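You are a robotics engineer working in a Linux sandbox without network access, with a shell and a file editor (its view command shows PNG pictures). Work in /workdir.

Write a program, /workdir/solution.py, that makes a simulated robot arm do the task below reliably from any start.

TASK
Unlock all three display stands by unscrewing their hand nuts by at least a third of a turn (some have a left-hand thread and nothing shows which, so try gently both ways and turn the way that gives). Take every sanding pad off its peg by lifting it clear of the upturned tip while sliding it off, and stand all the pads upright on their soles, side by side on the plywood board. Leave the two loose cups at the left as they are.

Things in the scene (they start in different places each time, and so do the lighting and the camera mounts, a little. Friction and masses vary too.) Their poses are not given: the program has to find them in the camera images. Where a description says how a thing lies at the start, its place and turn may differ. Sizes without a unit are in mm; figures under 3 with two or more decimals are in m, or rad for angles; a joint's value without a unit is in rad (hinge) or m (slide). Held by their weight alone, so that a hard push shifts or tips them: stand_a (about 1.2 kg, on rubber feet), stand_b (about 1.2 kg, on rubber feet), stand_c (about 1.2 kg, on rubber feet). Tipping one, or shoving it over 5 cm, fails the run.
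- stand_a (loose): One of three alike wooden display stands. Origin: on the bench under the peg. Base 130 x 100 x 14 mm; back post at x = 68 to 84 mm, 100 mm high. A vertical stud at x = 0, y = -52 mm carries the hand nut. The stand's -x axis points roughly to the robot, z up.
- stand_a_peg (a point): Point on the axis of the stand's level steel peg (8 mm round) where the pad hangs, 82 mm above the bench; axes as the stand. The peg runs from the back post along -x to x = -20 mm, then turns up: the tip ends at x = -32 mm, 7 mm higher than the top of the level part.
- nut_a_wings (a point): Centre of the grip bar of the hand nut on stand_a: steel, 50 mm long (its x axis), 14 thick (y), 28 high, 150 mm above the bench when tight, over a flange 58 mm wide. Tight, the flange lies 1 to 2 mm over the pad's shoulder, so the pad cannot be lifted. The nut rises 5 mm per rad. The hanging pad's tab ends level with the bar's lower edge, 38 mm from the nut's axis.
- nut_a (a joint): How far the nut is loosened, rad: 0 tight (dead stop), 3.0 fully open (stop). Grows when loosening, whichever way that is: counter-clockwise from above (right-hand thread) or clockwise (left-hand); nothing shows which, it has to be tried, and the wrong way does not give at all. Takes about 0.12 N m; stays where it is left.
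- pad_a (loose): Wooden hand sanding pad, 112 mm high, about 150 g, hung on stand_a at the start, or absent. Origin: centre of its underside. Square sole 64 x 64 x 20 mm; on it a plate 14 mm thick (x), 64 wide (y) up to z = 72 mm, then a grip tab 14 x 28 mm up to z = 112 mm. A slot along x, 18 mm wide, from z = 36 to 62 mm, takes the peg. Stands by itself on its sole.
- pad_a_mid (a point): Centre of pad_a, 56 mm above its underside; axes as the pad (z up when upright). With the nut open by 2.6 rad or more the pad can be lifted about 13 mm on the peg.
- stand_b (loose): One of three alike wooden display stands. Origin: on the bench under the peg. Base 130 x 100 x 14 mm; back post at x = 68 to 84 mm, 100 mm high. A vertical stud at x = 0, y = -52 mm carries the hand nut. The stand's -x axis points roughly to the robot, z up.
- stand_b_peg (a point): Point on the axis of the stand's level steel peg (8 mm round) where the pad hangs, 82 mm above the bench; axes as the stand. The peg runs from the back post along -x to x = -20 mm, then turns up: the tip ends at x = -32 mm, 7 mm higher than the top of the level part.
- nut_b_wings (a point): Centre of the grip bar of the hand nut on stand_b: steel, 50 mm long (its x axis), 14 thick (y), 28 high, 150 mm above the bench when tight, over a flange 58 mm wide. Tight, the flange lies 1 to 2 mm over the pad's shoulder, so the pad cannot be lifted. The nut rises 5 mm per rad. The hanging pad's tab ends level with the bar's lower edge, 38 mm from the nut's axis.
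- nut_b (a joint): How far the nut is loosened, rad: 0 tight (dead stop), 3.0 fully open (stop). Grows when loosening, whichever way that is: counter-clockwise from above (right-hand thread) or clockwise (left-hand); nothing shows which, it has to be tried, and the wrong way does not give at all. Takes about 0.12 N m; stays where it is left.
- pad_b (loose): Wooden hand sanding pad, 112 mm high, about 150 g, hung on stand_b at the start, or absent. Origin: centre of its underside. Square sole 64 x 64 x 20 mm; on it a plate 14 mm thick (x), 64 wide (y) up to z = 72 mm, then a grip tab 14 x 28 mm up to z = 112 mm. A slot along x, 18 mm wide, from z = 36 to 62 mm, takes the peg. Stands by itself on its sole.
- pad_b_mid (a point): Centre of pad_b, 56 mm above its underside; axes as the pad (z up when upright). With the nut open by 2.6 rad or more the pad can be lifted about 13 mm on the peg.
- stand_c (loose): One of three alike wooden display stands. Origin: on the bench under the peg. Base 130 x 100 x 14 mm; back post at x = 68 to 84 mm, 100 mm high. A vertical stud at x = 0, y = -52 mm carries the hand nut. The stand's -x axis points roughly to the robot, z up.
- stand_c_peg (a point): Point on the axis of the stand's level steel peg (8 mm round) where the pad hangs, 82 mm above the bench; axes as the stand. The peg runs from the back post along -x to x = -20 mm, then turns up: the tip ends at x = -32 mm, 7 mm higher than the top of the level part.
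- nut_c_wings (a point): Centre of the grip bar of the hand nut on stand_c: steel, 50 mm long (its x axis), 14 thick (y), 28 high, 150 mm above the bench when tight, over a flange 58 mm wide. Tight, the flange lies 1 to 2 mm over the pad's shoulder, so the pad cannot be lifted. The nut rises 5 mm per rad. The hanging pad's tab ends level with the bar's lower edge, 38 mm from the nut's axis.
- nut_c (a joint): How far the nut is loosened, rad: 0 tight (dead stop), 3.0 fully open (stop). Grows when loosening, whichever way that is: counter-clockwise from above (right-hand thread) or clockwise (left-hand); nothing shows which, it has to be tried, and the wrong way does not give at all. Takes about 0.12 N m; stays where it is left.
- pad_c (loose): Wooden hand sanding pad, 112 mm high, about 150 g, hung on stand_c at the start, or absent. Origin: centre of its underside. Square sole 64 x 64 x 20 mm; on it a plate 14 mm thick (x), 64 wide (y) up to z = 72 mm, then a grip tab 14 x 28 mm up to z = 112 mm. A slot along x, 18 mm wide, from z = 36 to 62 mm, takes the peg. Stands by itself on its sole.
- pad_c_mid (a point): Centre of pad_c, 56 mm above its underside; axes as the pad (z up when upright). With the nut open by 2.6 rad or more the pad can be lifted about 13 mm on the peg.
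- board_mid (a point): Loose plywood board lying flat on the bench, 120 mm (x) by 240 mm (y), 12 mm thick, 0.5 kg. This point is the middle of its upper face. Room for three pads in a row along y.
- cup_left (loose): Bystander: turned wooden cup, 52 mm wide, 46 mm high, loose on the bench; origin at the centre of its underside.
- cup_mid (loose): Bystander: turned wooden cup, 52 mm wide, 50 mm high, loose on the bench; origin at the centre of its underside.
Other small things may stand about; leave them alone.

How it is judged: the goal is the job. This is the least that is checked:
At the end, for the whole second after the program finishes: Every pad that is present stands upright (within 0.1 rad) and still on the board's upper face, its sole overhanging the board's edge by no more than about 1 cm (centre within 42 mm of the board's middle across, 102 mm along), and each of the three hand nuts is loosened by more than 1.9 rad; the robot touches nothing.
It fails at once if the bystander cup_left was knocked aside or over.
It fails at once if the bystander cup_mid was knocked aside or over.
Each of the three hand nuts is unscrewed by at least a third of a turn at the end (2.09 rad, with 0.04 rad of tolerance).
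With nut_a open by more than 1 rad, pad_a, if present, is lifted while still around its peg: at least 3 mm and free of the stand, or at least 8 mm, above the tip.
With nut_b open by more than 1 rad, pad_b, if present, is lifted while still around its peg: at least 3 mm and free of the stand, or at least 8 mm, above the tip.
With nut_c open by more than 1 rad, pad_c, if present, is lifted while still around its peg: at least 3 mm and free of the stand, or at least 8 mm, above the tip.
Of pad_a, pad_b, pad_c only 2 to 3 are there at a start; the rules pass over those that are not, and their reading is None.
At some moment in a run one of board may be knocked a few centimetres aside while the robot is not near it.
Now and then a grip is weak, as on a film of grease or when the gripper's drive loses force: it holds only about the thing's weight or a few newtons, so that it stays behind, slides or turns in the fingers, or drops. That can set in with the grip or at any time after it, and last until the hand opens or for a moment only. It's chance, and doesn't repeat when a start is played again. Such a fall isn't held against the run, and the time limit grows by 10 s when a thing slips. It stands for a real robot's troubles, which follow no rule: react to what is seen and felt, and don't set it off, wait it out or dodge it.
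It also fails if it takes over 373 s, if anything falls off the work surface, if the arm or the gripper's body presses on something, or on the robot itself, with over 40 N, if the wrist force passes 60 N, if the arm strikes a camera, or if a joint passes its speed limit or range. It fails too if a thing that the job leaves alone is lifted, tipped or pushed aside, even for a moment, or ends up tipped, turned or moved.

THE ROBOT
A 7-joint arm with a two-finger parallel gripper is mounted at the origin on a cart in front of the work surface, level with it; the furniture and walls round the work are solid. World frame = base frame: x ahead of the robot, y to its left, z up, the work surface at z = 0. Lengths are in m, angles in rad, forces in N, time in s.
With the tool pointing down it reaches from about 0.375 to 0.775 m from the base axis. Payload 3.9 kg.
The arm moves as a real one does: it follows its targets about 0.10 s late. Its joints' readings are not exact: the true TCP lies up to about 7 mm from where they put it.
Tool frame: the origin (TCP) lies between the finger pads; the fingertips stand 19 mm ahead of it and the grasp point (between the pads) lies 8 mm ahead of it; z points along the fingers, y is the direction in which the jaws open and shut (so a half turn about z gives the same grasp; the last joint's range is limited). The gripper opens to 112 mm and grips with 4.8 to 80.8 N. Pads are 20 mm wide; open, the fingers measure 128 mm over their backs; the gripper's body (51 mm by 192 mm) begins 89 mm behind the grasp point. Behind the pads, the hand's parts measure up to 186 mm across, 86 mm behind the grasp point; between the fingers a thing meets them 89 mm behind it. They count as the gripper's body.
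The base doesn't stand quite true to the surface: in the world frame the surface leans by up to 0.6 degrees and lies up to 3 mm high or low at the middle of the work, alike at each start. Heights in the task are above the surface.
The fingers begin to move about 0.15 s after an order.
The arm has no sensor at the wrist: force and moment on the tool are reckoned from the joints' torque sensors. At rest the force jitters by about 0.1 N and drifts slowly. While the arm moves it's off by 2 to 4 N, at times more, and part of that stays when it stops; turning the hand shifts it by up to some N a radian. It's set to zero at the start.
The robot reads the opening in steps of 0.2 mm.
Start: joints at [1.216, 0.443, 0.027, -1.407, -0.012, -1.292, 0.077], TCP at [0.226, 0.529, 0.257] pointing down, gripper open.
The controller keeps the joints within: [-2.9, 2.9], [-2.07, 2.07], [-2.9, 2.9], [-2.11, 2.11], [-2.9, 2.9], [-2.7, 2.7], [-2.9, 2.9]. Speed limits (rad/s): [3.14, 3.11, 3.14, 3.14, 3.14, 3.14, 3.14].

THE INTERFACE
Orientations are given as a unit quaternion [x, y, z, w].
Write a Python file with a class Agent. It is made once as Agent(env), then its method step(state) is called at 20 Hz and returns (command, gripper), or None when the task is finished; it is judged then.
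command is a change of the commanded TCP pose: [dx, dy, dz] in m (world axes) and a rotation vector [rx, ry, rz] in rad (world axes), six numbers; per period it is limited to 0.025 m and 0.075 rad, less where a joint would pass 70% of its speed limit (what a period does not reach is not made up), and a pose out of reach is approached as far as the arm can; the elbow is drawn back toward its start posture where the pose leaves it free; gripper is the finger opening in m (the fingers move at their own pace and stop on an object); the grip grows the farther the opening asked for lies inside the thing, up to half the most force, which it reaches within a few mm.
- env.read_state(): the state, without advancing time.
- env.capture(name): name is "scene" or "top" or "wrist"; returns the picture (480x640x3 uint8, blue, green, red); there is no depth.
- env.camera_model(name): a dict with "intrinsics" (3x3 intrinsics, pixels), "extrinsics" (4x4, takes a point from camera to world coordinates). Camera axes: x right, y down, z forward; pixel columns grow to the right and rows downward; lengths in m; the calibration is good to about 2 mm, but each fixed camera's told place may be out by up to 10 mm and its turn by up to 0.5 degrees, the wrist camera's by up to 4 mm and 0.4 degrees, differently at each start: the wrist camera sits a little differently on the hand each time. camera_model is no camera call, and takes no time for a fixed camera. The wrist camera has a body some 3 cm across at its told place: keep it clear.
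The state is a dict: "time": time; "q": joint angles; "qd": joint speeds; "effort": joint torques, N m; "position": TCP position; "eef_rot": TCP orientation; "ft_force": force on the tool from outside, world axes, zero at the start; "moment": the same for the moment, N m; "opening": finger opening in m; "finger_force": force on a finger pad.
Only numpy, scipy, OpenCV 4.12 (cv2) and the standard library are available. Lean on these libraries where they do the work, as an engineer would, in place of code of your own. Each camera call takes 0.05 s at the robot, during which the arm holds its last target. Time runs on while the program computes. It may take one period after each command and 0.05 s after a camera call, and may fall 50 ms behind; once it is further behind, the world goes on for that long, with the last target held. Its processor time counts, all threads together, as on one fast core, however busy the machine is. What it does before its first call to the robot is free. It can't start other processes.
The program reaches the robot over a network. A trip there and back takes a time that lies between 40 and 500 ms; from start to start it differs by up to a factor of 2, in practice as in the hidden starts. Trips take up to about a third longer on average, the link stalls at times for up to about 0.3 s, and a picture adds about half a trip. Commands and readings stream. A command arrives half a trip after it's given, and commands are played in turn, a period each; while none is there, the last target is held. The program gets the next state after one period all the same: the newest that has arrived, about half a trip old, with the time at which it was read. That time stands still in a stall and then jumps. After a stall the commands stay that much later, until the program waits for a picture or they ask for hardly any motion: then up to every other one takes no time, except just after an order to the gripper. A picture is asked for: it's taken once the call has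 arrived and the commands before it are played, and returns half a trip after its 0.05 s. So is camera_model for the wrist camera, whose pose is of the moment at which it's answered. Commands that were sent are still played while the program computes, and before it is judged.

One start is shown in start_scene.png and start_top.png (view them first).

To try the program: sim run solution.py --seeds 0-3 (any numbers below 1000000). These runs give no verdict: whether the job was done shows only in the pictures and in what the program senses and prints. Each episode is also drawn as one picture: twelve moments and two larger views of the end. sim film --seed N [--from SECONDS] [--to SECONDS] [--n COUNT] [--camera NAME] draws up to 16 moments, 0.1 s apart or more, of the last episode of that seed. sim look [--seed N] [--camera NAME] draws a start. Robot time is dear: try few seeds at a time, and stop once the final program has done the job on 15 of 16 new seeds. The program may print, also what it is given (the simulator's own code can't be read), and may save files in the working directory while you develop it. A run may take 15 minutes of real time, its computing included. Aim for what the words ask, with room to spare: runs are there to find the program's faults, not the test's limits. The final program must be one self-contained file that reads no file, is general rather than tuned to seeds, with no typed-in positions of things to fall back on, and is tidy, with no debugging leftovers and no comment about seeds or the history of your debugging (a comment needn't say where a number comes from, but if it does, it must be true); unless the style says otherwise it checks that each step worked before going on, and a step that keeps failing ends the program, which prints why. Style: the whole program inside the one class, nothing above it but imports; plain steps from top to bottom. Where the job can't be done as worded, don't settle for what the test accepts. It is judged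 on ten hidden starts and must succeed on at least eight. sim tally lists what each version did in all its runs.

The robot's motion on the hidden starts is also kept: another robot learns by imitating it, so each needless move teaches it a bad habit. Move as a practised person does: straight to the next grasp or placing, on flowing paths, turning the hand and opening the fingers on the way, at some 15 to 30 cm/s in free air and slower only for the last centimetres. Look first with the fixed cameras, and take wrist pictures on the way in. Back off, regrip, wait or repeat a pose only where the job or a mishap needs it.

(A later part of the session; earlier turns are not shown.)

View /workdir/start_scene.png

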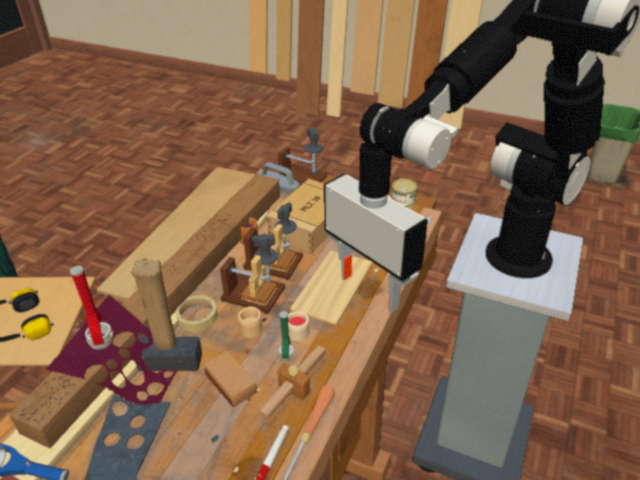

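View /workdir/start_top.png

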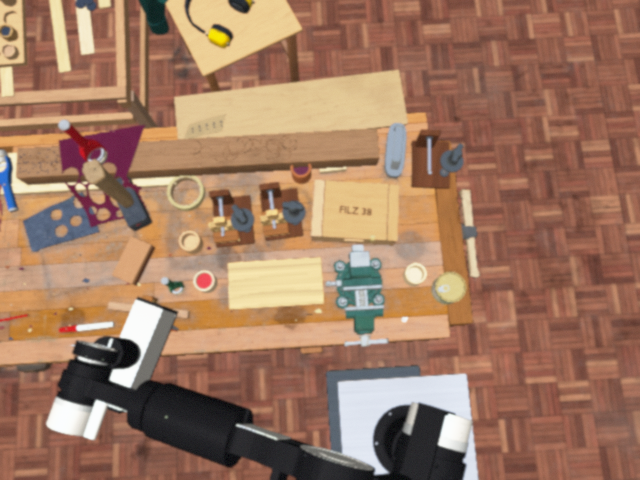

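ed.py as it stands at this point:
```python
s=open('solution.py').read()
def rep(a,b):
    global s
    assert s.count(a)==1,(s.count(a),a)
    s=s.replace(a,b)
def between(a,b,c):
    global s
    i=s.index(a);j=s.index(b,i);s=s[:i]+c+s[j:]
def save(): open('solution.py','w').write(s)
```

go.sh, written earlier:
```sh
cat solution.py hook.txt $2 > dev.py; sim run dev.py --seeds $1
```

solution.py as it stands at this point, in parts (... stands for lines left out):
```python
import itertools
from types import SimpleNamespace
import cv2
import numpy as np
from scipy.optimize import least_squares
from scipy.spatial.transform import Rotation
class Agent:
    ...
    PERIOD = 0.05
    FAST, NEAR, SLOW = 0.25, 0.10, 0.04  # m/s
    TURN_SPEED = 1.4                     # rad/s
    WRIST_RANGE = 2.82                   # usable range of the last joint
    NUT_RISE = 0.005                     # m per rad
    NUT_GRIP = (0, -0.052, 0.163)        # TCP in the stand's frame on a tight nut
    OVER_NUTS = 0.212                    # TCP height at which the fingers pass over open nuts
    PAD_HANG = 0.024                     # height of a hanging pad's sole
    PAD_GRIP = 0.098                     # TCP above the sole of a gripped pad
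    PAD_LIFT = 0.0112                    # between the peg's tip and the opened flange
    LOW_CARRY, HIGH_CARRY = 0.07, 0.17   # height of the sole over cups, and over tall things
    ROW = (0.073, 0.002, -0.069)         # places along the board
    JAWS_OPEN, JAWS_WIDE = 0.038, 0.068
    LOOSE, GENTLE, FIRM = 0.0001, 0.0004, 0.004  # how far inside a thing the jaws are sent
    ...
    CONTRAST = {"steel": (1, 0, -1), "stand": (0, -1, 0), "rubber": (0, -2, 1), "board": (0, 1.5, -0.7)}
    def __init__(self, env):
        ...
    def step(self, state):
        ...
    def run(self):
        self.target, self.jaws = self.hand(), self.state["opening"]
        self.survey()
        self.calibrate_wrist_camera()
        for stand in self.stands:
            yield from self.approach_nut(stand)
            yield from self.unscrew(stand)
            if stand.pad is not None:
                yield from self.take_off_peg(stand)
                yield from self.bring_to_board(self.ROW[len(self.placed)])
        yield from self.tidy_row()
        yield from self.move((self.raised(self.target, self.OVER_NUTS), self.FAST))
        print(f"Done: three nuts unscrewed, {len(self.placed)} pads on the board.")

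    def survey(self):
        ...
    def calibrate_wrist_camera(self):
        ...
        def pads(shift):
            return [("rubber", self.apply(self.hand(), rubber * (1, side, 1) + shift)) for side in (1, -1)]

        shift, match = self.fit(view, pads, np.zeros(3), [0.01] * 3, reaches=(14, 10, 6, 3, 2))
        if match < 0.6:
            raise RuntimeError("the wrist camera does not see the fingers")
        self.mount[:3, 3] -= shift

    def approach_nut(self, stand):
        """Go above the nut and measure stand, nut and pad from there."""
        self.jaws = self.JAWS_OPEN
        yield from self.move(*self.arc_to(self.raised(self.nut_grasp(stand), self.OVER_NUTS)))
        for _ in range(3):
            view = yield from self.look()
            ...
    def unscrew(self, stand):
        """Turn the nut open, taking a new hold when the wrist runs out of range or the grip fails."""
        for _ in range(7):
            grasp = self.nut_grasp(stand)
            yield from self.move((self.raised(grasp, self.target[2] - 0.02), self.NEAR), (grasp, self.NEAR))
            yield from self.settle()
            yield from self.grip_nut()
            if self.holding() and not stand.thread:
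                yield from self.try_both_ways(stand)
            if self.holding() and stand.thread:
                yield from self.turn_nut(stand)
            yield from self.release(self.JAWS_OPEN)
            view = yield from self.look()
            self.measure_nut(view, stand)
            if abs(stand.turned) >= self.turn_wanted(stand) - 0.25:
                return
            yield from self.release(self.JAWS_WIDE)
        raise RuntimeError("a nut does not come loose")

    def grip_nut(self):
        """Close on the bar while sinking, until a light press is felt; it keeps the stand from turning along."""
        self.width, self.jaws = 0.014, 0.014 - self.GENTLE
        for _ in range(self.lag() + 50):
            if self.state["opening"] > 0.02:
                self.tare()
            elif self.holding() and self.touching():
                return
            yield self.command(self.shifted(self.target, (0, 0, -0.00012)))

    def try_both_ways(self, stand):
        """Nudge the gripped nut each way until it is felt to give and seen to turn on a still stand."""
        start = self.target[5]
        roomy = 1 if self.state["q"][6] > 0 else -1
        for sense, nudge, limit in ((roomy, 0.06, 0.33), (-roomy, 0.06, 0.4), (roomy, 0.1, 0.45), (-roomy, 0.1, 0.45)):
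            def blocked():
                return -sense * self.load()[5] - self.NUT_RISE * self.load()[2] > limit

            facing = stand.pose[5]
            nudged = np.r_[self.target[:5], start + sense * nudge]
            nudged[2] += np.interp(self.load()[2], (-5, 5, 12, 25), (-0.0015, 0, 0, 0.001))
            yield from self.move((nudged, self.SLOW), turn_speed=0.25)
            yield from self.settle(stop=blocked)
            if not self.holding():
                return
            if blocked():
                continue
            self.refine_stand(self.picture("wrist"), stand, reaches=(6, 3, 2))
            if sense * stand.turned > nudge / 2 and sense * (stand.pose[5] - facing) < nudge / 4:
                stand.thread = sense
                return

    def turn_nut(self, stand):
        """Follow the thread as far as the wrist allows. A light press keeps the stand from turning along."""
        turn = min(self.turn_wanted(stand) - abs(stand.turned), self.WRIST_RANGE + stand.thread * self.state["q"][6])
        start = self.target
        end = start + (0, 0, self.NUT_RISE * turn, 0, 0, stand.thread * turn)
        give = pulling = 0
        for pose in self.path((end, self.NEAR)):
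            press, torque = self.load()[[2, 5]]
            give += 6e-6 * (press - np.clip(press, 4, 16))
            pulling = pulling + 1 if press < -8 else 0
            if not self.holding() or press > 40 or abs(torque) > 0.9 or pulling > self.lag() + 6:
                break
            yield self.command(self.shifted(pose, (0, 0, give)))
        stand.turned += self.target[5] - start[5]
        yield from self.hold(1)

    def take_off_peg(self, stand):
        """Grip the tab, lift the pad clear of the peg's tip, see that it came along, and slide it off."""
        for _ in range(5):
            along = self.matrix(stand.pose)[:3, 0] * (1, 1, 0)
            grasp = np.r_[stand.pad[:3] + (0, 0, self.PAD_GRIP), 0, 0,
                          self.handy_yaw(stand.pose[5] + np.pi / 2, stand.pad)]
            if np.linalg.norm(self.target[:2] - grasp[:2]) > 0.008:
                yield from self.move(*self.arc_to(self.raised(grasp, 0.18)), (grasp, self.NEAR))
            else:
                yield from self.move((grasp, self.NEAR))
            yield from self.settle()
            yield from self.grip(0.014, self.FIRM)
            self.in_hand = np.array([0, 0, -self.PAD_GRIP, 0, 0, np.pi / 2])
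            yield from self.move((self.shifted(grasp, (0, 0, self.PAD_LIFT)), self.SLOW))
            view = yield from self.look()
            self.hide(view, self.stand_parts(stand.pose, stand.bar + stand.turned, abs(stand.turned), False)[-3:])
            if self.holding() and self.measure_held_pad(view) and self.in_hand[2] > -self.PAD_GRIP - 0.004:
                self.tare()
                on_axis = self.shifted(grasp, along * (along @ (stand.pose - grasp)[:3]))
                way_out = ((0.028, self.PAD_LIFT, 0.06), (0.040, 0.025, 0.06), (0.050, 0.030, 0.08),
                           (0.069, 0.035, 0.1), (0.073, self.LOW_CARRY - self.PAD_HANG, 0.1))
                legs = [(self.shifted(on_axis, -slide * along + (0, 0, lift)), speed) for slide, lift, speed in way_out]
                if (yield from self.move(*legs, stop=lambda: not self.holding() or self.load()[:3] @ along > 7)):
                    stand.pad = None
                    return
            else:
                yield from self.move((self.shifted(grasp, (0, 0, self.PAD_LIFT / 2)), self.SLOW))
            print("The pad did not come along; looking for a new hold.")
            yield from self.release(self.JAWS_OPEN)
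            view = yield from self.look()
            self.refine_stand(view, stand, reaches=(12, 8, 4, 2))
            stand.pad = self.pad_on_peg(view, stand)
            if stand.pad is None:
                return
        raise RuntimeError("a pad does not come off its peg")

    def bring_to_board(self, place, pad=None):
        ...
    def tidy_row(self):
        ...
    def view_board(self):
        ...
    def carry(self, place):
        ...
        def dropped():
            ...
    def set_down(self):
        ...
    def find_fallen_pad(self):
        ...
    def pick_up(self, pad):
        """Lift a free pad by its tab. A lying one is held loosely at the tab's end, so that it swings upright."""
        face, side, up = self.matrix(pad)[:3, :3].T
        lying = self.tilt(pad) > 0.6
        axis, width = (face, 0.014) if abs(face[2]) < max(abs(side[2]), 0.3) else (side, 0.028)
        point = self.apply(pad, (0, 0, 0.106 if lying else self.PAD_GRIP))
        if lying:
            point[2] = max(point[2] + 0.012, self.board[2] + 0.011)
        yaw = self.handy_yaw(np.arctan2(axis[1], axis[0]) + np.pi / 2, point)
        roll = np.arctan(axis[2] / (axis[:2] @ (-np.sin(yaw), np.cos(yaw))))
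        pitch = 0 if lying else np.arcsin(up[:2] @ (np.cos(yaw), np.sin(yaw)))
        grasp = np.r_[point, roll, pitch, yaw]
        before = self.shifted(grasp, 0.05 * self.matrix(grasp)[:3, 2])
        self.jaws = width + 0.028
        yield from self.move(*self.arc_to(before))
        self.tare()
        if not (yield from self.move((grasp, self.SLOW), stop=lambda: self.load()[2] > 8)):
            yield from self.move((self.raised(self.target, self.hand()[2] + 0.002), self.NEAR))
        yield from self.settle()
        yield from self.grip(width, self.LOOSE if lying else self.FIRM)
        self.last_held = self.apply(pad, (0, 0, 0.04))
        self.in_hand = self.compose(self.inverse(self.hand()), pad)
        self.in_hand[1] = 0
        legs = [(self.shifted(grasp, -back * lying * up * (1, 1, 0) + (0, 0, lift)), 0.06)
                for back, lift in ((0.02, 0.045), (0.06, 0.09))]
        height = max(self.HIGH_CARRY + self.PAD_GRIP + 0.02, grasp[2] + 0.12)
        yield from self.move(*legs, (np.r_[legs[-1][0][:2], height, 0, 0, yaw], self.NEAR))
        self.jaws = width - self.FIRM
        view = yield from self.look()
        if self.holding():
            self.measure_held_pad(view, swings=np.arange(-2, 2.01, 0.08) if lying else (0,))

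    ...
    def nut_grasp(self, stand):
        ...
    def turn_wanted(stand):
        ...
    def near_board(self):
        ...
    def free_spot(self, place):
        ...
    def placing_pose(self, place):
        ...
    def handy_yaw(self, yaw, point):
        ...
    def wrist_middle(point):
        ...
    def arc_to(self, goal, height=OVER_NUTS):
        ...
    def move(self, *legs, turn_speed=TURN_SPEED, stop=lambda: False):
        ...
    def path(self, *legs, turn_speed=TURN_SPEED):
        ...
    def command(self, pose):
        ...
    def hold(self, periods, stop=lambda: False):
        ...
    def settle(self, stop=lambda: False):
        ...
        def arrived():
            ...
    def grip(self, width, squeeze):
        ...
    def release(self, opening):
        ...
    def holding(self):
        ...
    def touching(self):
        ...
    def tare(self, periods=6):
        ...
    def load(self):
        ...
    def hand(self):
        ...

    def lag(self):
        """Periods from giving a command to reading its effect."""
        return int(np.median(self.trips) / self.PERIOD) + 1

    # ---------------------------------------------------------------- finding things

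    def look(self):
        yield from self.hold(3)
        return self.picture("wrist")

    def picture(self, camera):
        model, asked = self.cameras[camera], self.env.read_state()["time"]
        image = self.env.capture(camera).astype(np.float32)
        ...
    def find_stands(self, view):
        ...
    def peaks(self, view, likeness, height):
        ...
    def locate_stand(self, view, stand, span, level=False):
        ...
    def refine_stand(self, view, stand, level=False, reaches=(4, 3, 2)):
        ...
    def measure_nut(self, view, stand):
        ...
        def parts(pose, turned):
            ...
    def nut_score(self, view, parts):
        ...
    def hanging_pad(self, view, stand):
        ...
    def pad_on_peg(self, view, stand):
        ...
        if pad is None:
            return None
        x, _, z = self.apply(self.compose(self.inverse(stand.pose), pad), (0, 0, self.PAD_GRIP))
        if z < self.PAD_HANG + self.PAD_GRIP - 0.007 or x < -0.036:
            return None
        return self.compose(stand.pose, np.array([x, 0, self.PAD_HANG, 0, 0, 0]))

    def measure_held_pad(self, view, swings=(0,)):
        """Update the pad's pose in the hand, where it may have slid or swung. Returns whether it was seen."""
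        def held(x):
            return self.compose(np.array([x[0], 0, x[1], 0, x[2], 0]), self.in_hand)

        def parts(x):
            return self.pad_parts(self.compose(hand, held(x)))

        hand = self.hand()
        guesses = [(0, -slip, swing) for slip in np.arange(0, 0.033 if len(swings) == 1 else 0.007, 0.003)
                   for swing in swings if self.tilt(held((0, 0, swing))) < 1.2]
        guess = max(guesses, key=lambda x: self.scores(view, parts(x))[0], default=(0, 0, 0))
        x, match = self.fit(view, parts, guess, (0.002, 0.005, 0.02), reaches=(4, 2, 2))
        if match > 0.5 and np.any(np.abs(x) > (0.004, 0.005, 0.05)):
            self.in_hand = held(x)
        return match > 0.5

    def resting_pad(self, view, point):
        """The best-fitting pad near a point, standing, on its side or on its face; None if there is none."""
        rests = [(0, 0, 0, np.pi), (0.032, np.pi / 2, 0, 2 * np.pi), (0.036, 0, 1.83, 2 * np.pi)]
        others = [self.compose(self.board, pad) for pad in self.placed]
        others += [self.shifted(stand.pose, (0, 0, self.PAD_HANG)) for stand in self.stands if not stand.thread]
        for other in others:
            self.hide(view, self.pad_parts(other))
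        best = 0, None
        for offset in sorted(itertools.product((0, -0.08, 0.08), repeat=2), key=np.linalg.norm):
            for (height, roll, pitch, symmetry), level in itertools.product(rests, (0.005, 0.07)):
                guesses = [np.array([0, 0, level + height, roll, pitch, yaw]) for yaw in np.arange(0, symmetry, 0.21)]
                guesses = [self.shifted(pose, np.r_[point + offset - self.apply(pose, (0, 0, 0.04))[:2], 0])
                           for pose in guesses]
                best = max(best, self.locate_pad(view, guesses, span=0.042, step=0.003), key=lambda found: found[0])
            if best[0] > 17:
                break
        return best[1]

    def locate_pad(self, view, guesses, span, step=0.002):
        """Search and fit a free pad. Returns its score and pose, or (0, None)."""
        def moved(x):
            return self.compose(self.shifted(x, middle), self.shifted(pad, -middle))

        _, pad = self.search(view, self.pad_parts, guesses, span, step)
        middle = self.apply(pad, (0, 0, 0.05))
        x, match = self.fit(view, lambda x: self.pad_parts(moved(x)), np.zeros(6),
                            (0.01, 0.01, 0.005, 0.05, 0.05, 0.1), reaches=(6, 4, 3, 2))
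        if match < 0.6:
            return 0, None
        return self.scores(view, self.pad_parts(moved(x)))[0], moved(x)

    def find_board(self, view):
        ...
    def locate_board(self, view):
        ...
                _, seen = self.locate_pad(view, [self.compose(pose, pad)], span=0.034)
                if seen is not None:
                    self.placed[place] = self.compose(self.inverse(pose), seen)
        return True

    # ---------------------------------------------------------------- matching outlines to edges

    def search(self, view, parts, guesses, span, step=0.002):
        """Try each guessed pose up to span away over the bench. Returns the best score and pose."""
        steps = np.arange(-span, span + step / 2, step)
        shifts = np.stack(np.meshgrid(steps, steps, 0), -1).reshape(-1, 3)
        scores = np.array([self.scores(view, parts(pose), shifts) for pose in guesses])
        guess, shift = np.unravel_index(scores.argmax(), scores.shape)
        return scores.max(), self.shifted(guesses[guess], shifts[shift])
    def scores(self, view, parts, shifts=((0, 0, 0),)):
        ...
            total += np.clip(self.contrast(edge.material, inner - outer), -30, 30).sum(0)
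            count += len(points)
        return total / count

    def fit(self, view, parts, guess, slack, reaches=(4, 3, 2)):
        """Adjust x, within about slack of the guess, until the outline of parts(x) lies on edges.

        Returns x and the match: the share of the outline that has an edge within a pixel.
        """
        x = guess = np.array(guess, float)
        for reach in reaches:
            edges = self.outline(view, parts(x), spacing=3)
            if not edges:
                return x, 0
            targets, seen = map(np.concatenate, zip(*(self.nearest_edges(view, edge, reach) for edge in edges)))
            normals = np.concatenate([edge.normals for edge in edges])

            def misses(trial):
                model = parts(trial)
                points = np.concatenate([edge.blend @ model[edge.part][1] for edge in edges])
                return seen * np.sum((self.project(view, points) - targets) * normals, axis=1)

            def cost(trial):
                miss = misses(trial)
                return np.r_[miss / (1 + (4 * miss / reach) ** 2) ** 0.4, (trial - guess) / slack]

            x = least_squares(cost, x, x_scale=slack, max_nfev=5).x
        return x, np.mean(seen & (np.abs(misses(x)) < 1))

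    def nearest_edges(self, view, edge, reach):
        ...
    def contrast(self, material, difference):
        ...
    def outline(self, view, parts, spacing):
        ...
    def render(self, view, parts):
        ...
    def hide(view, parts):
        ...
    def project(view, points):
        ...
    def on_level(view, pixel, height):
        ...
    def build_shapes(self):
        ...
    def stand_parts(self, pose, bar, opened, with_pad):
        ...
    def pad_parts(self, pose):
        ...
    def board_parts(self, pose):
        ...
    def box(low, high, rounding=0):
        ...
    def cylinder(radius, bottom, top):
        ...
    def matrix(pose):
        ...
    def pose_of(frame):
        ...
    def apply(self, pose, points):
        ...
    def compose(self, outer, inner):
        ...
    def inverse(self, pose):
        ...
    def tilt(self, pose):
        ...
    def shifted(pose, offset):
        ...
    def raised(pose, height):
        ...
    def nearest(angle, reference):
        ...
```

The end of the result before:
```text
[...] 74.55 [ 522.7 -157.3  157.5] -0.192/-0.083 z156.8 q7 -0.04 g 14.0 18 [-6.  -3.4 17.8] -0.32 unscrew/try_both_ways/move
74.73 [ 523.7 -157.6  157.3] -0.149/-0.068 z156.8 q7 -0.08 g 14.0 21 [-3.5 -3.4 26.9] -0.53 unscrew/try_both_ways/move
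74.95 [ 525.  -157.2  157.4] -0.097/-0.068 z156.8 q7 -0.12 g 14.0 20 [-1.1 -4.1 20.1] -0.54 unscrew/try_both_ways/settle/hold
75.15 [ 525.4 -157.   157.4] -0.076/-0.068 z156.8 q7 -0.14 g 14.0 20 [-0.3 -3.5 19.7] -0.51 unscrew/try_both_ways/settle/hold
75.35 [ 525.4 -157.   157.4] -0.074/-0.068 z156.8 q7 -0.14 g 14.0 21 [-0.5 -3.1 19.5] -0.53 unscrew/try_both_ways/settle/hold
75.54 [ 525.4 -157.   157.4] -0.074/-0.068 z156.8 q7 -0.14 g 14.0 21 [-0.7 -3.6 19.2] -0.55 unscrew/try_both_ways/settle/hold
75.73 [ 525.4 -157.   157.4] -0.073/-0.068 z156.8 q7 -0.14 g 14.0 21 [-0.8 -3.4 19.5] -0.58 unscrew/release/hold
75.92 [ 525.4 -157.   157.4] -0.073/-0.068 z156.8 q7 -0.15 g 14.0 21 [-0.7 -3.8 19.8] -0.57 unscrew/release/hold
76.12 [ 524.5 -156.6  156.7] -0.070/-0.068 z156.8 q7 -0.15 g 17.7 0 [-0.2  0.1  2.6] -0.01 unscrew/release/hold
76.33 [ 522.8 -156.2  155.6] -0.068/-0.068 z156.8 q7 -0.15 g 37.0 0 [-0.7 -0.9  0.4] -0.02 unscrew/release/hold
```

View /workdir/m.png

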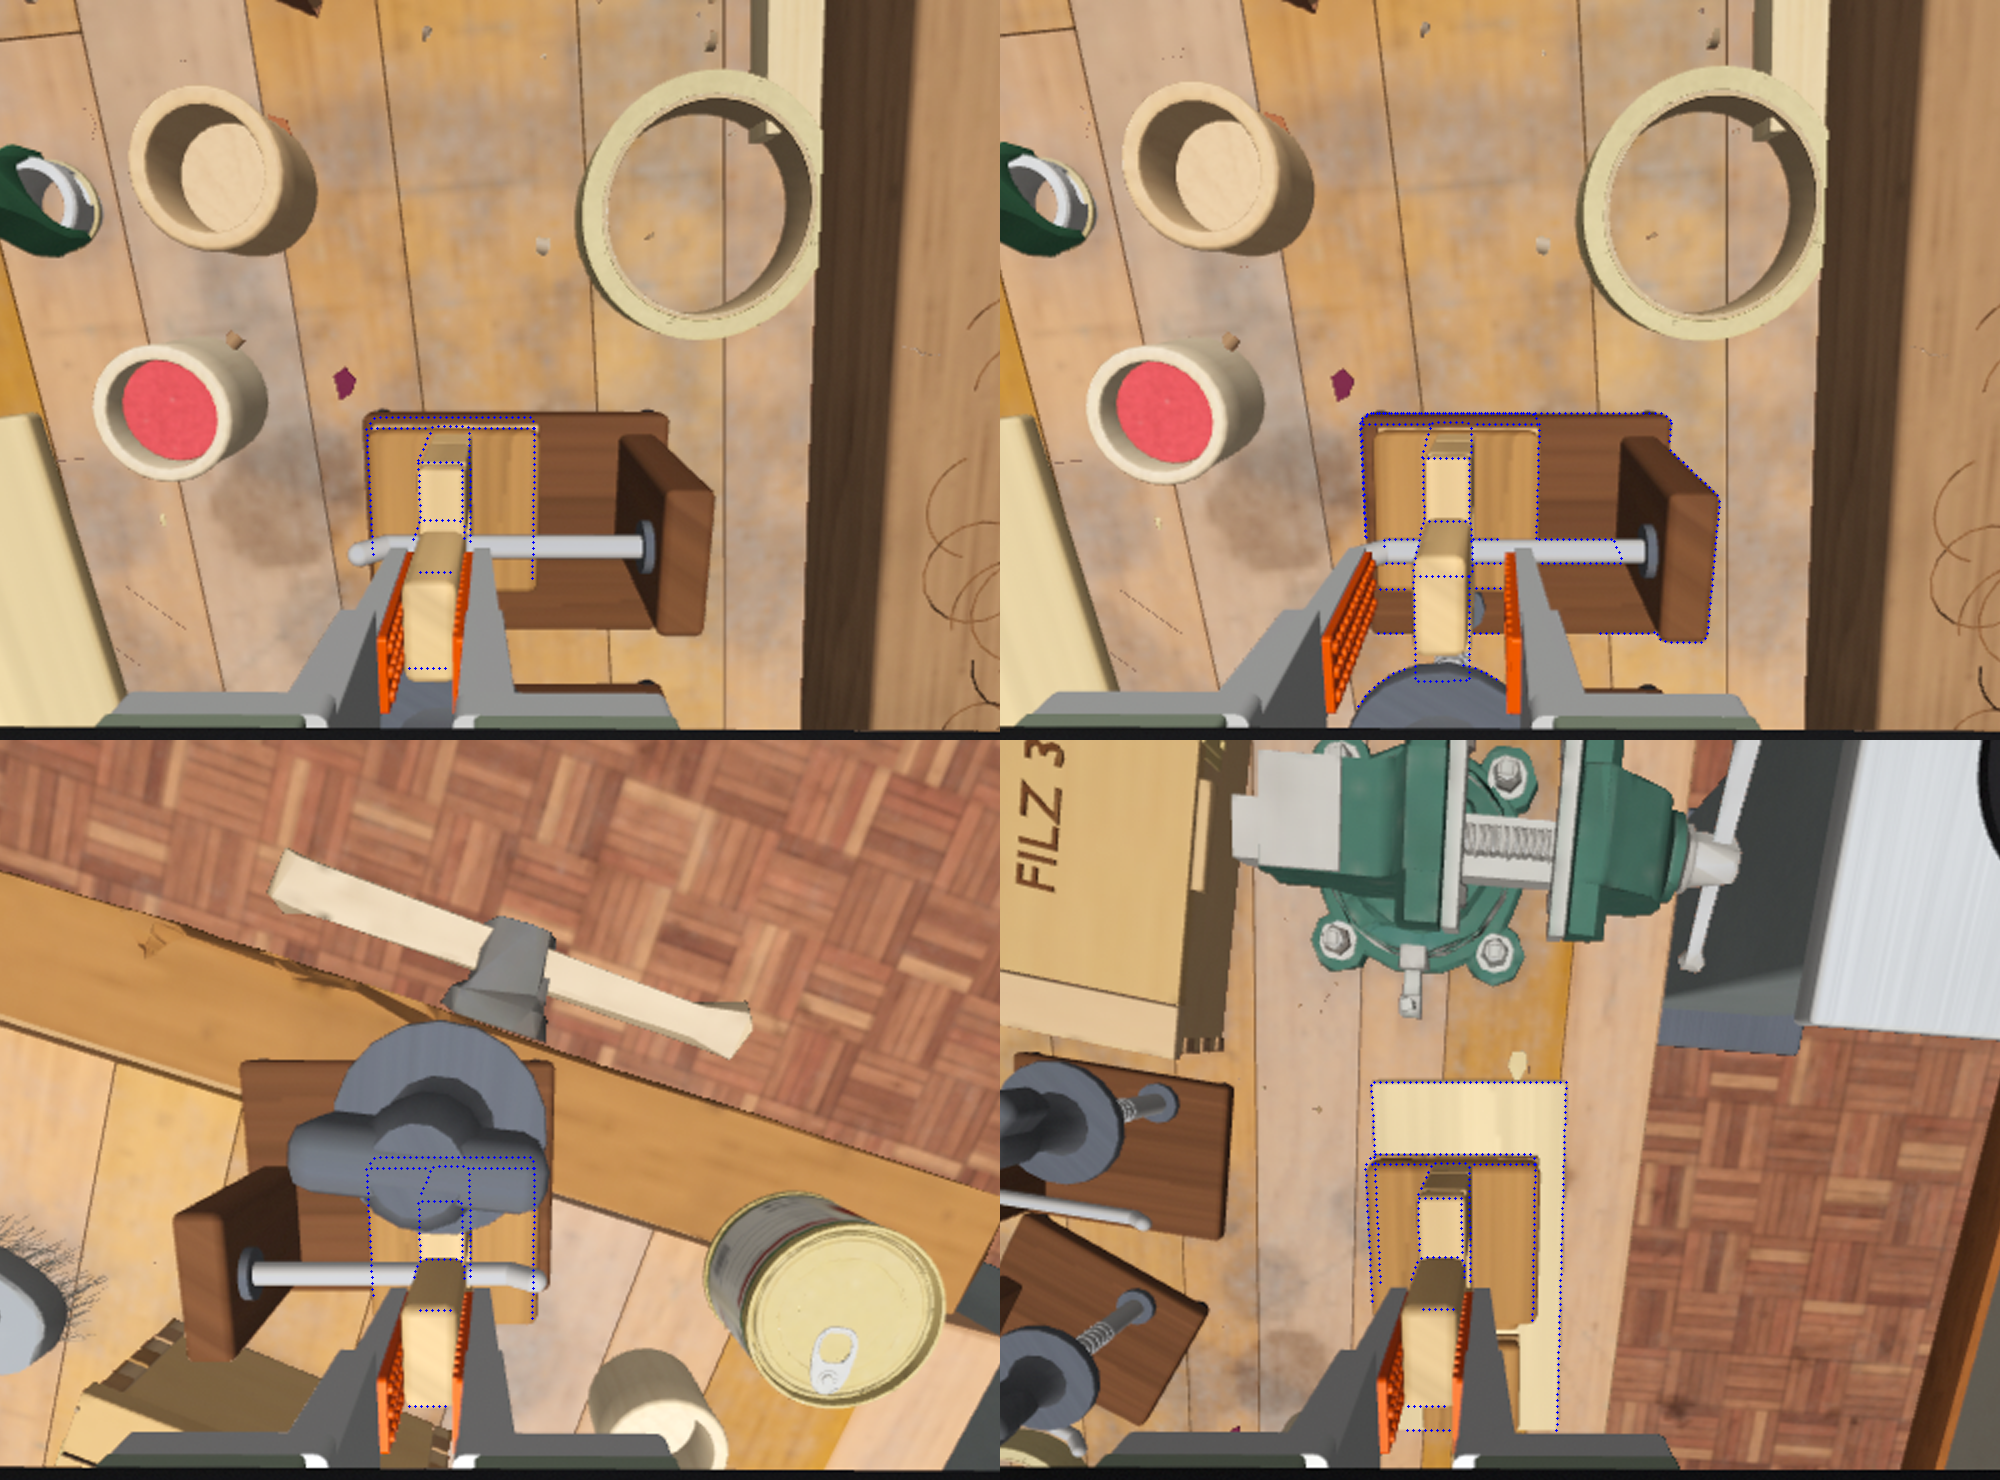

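```bash
cd /workdir; python3 - <<'E'
from ed import *
between("    def try_both_ways","    def turn_nut",'''    def try_both_ways(self, stand):
        """Nudge the gripped nut, changing sense when it does not give, until it is seen to have turned."""
        def blocked():
            return -sense * self.load()[5] - self.NUT_RISE * self.load()[2] > 0.3

        sense, nudge = 1 if self.state["q"][6] > 0 else -1, 0.075
        for attempt in range(5):
            facing = stand.pose[5]
            nudged = self.pressing() + (0, 0, self.NUT_RISE * nudge, 0, 0, sense * nudge)
            yield from self.move((nudged, self.SLOW), turn_speed=0.25)
            yield from self.settle(stop=blocked)
            if not self.holding():
                return
            if attempt or not blocked():
                self.refine_stand(self.picture("wrist"), stand, reaches=(8, 4, 2))
                if abs(stand.turned) > 0.038:
                    stand.thread = np.sign(stand.turned)
                    return
            if blocked() or sense * (stand.pose[5] - facing) > 0.03:
                sense, nudge = -sense, 0.15
            else:
                nudge = 0.06

    def pressing(self):
        """The target, set just under the height at which the gripped nut holds the hand."""
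        depth = np.interp(self.load()[2], (-5, 4, 12, 25), (0.002, 0.0008, 0.0005, 0))
        return np.r_[self.target[:2], self.hand()[2] - depth, self.target[3:]]

''')
rep("end = start + (0, 0, self.NUT_RISE * turn","end = self.pressing() + (0, 0, self.NUT_RISE * turn")
rep("self.path((end, self.NEAR))","self.path((self.pressing(), self.NEAR), (end, self.NEAR))")
between("            yield from self.grip(0.014, self.FIRM)","                self.tare()\n                on_axis",'''            self.width, self.jaws = 0.014, 0.014 - self.FIRM
            gripped = yield from self.look(after=11)
            self.in_hand = np.array([0, 0, -self.PAD_GRIP, 0, 0, np.pi / 2])
            grasp[2] = (grasp[2] + self.hand()[2]) / 2
            yield from self.move((self.shifted(grasp, (0, 0, self.PAD_LIFT)), self.SLOW))
            lifted = yield from self.look()
            if self.holding() and self.tab_stayed_put(gripped, lifted):
''')
rep("""    def look(self):
        yield from self.hold(3)""","""    def look(self, after=3):
        yield from self.hold(after)""")
rep("    def measure_held_pad",'''    def tab_stayed_put(self, before, after):
        """Whether the strip of the picture between the fingers is unchanged."""
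        ends = self.project(after, self.apply(self.hand(), [(0.019, 0, -0.026), (0, 0, 0.014)])).astype(int)
        top, bottom, middle = *ends[:, 1], ends[1, 0]
        strip = before.image[top:bottom, middle - 6:middle + 7]
        likeness = cv2.matchTemplate(after.image[top - 16:bottom + 16, middle - 6:middle + 7], strip, cv2.TM_SQDIFF)
        return abs(likeness.argmin() - 16) <= 2

    def measure_held_pad''')
between('        """Update the pad\'s pose in the hand',"    def resting_pad",'''        """Update the pad's pose in the hand, where it may have slid or swung."""
        def held(x):
            return self.compose(np.r_[x[:3], 0, x[3], 0], self.in_hand)

        def parts(x):
            return self.pad_parts(self.compose(hand, held(x)))

        hand, aside = self.hand(), np.arange(-0.008, 0.0081, 0.001)
        guesses = [np.array([0, 0, -slip, swing]) for slip in slips
                   for swing in swings if len(swings) == 1 or self.tilt(held((0, 0, 0, swing))) < 1.2]
        scores = np.array([self.scores(view, parts(x), np.outer(aside, self.matrix(hand)[:3, 0])) for x in guesses])
        guess, shift = np.unravel_index(scores.argmax(), scores.shape)
        x, match = self.fit(view, parts, guesses[guess] + (aside[shift], 0, 0, 0),
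                            (0.002, 0.0005, 0.001, 0.01), reaches=(3, 2))
        if match > 0.6:
            # Small changes in height and swing are within the error of the measurement.
            self.in_hand = held(x * (np.abs(x) > (0, 0.002, 0.0045, 0.04)))

''')
rep("view, swings=(0,)):","view, slips=np.arange(0, 0.033, 0.004), swings=(0,)):")
rep("            self.measure_held_pad(view, swings=np.arange(-2, 2.01, 0.08) if lying else (0,))","            self.measure_held_pad(view, (-0.005, 0, 0.005), np.arange(-2, 2, 0.06) if lying else (-0.06, 0, 0.06))")
rep("span, step=0.002):\n        \"\"\"Search and fit","span, step=0.002, level=True):\n        \"\"\"Search and fit")
rep("(0.01, 0.01, 0.005, 0.05, 0.05, 0.1), reaches=(6, 4, 3, 2))","(0.01, 0.01, 0.0005 if level else 0.005, 0.05, 0.05, 0.1),\n                            reaches=(3, 2) if level else (6, 4, 3, 2))")
rep("span=0.042, step=0.003)","span=0.042, step=0.003, level=False)")
rep("np.abs(misses(x)) < 1)","np.abs(misses(x)) < 1.5)");rep("within a pixel.","within 1.5 pixels.")
rep("for pad in self.placed]","for pad in self.placed.values()]")
rep("            yield from self.release(self.JAWS_WIDE)\n","            if abs(self.nut_grasp(stand)[5] - self.target[5]) > 0.3:\n                yield from self.release(self.JAWS_WIDE)\n")
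save()
E
cat > ph.py <<'E'
import sys,glob,os,pickle,numpy as np,itertools
for i in sys.argv[1:]:
    L=pickle.load(open(sorted(glob.glob('d/r%s*'%i),key=os.path.getmtime)[-1],'rb'))[0];o=[]
    for k,g in itertools.groupby(L,lambda l:[n for n in ['']+l[3].split('/') if n not in('move','hold','settle','look','release','grip')][-1]):
        g=list(g);f=[l[0]['ft_force'][2] for l in g]
        o.append(('\n' if k=='approach_nut' else '')+'%.0f %s %.1fs[%.0f,%.0f]'%(g[0][0]['time'],k[:8],g[-1][0]['time']-g[0][0]['time'],min(f),max(f)))
    print(i,*o,sep=' | ')
E
time sh go.sh 3-6
```

```text
seed 3: ran (71.55 s, 1.15 s of it while the program computed)
  peaks (forces smoothed over 0.04 s; joint_speed as a share of its limit): {'wrist_N': 31.96, 'joint_speed': 0.6}
  printed:
    ID 21094_19859
    0.5 #0 find_board [357.  298.8  12.    0.    0.   62.7] 1.00
    1.1 #1 calibrate_wrist_camera [-0.  -0.2  3.2] 0.99
    3.4 #2 locate_stand th0 [519.5 426.6  -0.7   8.6   2.9  22.9  98.5] 1.00
    8.8 #3 try_both_ways th0[-1.12 -1.69 -7.85  0.04] [ 517.6  425.3    0.5    2.5    1.7   51.4 -100.1] 0.98
    12.1 #4 measure_nut th-1 [  520.1   427.1    -0.1     5.9    -0.6    40.2 -2649.3] 0.93
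    18.2 #7 measure_held_pad [0.1 0.3 1.  6.4] 0.83
    18.2 #7 locate_board [353.7 311.8   9.7  -0.   -0.1  67.3] 1.00
    22.3 #8 locate_pad [ 0.  -0.3  0.2  8.6 -4.2 -3.3] 0.92
    24.6 #9 locate_stand th0 [533.2 293.9  -0.5  10.2   0.9   6.9 -52. ] 0.98
    28.6 #10 try_both_ways th0[-3.64 -3.08  7.    0.14] [531.9 293.2  -0.3   9.5  -0.5  37.5 -86.9] 0.98
    31.4 #11 measure_nut th-1 [  532.5   292.6    -0.3     6.6    -0.6    39.3 -1958.5] 0.89
    38.2 #12 measure_nut th-1 [  532.3   292.     -0.8     9.      0.     38.3 -2827.6] 0.97
    44.9 #15 measure_held_pad [ 1.2  0.1 -2.9  4.8] 0.86
    44.9 #15 locate_board [361.2 309.6  11.3  -0.    0.   18.4] 0.45
    44.9 #15 locate_board [322.4 308.6   9.6   0.2  -0.2  33.8] 0.99
    44.9 #15 locate_pad [-0.2  0.6  0.  -1.1  6.   1.2] 0.97
    48.7 #16 locate_pad [ 0.  -0.8  0.3  8.6 -6.1 -4.3] 0.86
    52.1 #17 locate_stand th0 [ 541.6  -91.3   -1.8   16.2    4.2 -166.1  100.5] 0.98
    55.2 #18 try_both_ways th0[-1.43  1.13 10.29  0.24] [ 544.1  -90.7   -2.1   21.5    6.  -221.9   11.6] 0.93
    56.7 #19 try_both_ways th0[ 0.37 -3.75 27.23 -0.27] [ 540.9  -90.7   -2.    22.2    3.5 -119.6   29. ] 0.93
    58.2 #20 try_both_ways th0[ 0.03  0.47 -2.19  0.08] [ 545.1  -91.2   -2.    18.3    5.8 -235.6   14.6] 0.93
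    59.7 #21 try_both_ways th0[ 1.19 -2.5   0.4  -0.11] [ 545.4  -92.4   -2.1   15.6    3.  -212.2  128. ] 0.94
    62.2 #22 measure_nut th1 [ 545.8  -92.5   -2.5   15.6    4.9 -212.  1520.4] 0.93
    69.1 #23 measure_nut th1 [ 545.   -92.2   -2.3   20.6    5.3 -193.5 2479.6] 0.96
    69.5 #24 find_board [324.6 295.9  12.    0.    0.   32.1] 1.00
    Done: three nuts unscrewed, 2 pads on the board.
    lag 8
seed 4: ran (72.26 s, 1.02 s of it while the program computed)
  peaks (forces smoothed over 0.04 s; joint_speed as a share of its limit): {'wrist_N': 36.42, 'joint_speed': 0.43}
  printed:
    ID 20916_19859
    0.6 #0 find_board [354.2 297.1  12.    0.   -0.  -93.8] 0.99
    1.5 #1 calibrate_wrist_camera [ 0.2 -0.3 -1.6] 1.00
    3.8 #2 locate_stand th0 [515.7 429.6  -1.4   6.1   2.7 -15.8 100.9] 1.00
    9.8 #3 try_both_ways th0[-1.32 -1.16 -9.19  0.11] [513.7 428.1   0.3  -0.4   2.2   8.9 -75.9] 1.00
    13.3 #4 measure_nut th-1 [  515.1   429.7    -0.4     6.1     0.2    10.2 -2613.5] 0.94
    20.0 #7 measure_held_pad [1.5 0.3 0.9 6.7] 0.86
    20.0 #7 locate_board [358.8 296.8  11.5   0.1   0.1 -80.8] 1.00
    25.0 #8 locate_pad [-0.4 -0.3  0.3  6.6  7.5 -0.9] 0.85
    27.5 #9 locate_stand th0 [562.7 295.   -0.7   4.7   7.2 -88.9  74.1] 0.95
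    32.2 #10 try_both_ways th0[-9.44 -1.54 32.31 -0.38] [ 565.3  293.7   -0.4    7.4    4.4 -121.8  102.1] 0.92
    35.7 #11 measure_nut th1 [ 566.5  294.3   -1.4    7.4    3.9 -123.  2142.6] 0.94
    43.6 #12 measure_nut th1 [ 564.2  294.7   -0.9    6.6    5.6 -122.4 2838.8] 0.97
    50.3 #15 measure_held_pad [-1.7 -0.2 -2.9 -9.5] 0.82
    50.3 #15 locate_board [359.7 296.   12.7   0.1   0.3 -82.7] 0.92
    53.7 #16 locate_pad [ 0.2  0.8  0.3  4.6  4.6 -0.3] 0.79
    57.1 #17 locate_stand th0 [549.5 -77.3  -3.7  15.2   0.8 -45.7 -62.1] 1.00
    61.0 #18 try_both_ways th0[ 1.8  -1.43 -0.06 -0.3 ] [546.9 -77.5  -2.5  13.4   0.    9.5  21.1] 0.96
    62.7 #19 try_both_ways th0[ 1.89  1.75 -5.34  0.11] [546.3 -77.4  -2.9  12.8  -0.5 -17.1 -82.9] 0.99
    66.1 #20 measure_nut th-1 [  547.9   -77.8    -3.5    12.8    -1.6   -11.4 -2508.2] 0.95
    66.7 #21 find_board [ 342.5  173.2   12.     0.    -0.  -104.7] 0.56
    70.1 #22 locate_board [359.6 295.2  11.6   0.   -0.  -83.1] 0.97
    Done: three nuts unscrewed, 2 pads on the board.
    lag 11
seed 5: ran (13.07 s, 0.66 s of it while the program computed)
  peaks (forces smoothed over 0.04 s; joint_speed as a share of its limit): {'wrist_N': 13.9, 'joint_speed': 0.42}
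  printed:
    ID 18372_19863
    0.8 #0 find_board [330.7 345.3  12.    0.   -0.   87.3] 1.00
    1.8 #1 calibrate_wrist_camera [ 2.5 -1.1 -0.3] 1.00
    4.3 #2 locate_stand th0 [519.2 424.6  -2.1   4.    0.7 -52.3 -63.2] 0.98
    8.1 #3 try_both_ways th0[-0.06 -1.83  0.96 -0.24] [517.8 424.5  -0.1   4.9   2.6 -12.5  41.7] 0.97
    11.6 #4 measure_nut th1 [ 522.5  429.1   -1.9    5.6   -0.3 -101.1  -47.8] 0.38
    Stopped: a stand is not where it was before its nut was turned
    lag 12
seed 6: stopped at 55.87 s: the force at the wrist passed 60 N (55.87 s, 0.92 s of it while the program computed)
  peaks (forces smoothed over 0.04 s; joint_speed as a share of its limit): {'wrist_N': 61.87, 'joint_speed': 0.49}
  printed:
    ID 18984_19864
    0.4 #0 find_board [401.8 294.7  12.    0.   -0.   88.3] 0.95
    0.9 #1 calibrate_wrist_camera [-0.4 -1.4  4.6] 1.00
    3.4 #2 locate_stand th0 [564.7 429.1  -1.4   8.7   0.8  75.8 -52.4] 0.98
    7.5 #3 try_both_ways th0[2.87 3.09 8.31 0.26] [ 564.6  428.9   -0.2    8.6   -1.9  122.6 -109.3] 0.98
    9.8 #4 measure_nut th-1 [  563.2   426.4    -0.5     7.5     0.     67.6 -1604.3] 0.98
    17.5 #5 measure_nut th-1 [  563.    426.9     0.7    10.4    -0.2    67.7 -2833.1] 0.96
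    24.2 #8 measure_held_pad [3.4 0.2 1.3 2.3] 0.84
    24.2 #8 locate_board [405.8 288.8  10.6   0.1   0.   92.5] 0.77
    24.2 #8 locate_board [400.6 345.1  10.6   0.2   0.   93.2] 0.99
    28.1 #9 locate_pad [ 0.3  0.1  0.4  7.9 -3.9  1.7] 0.90
    31.4 #10 locate_stand th0 [558.9 294.4  -0.9   7.6   6.1 -31.5 -99.8] 0.96
    35.4 #11 try_both_ways th0[-3.59 -1.16 11.84 -0.47] [561.  295.   -0.2   8.    3.7 -67.  115.7] 0.95
    38.5 #12 measure_nut th1 [ 562.   295.1   -1.1    6.     3.1  -70.8 2096.4] 0.94
    45.2 #13 measure_nut th1 [ 561.   295.4   -1.     8.4    2.5  -71.6 2500. ] 0.96
    47.9 #14 locate_stand th0 [612.2 -96.2  -3.5  17.7   0.2  34.  110. ] 0.91
    51.4 #15 try_both_ways th0[-0.43  1.68  6.41 -0.15] [ 608.5  -97.5   -3.3   21.    -3.    87.1 -191.9] 0.33
    54.4 #16 measure_nut th-1 [  589.7  -101.4    -5.     13.9    -9.2   488.6 -2812.8] 0.95
seed 3 drawn, picture: /workdir/pics/film_15_3.png
seed 4 drawn, picture: /workdir/pics/film_15_4.png
seed 5 drawn, picture: /workdir/pics/film_15_5.png
seed 6 drawn, picture: /workdir/pics/film_15_6.png
4 run

real	3m7.743s
user	0m0.083s
sys	0m0.023s
```

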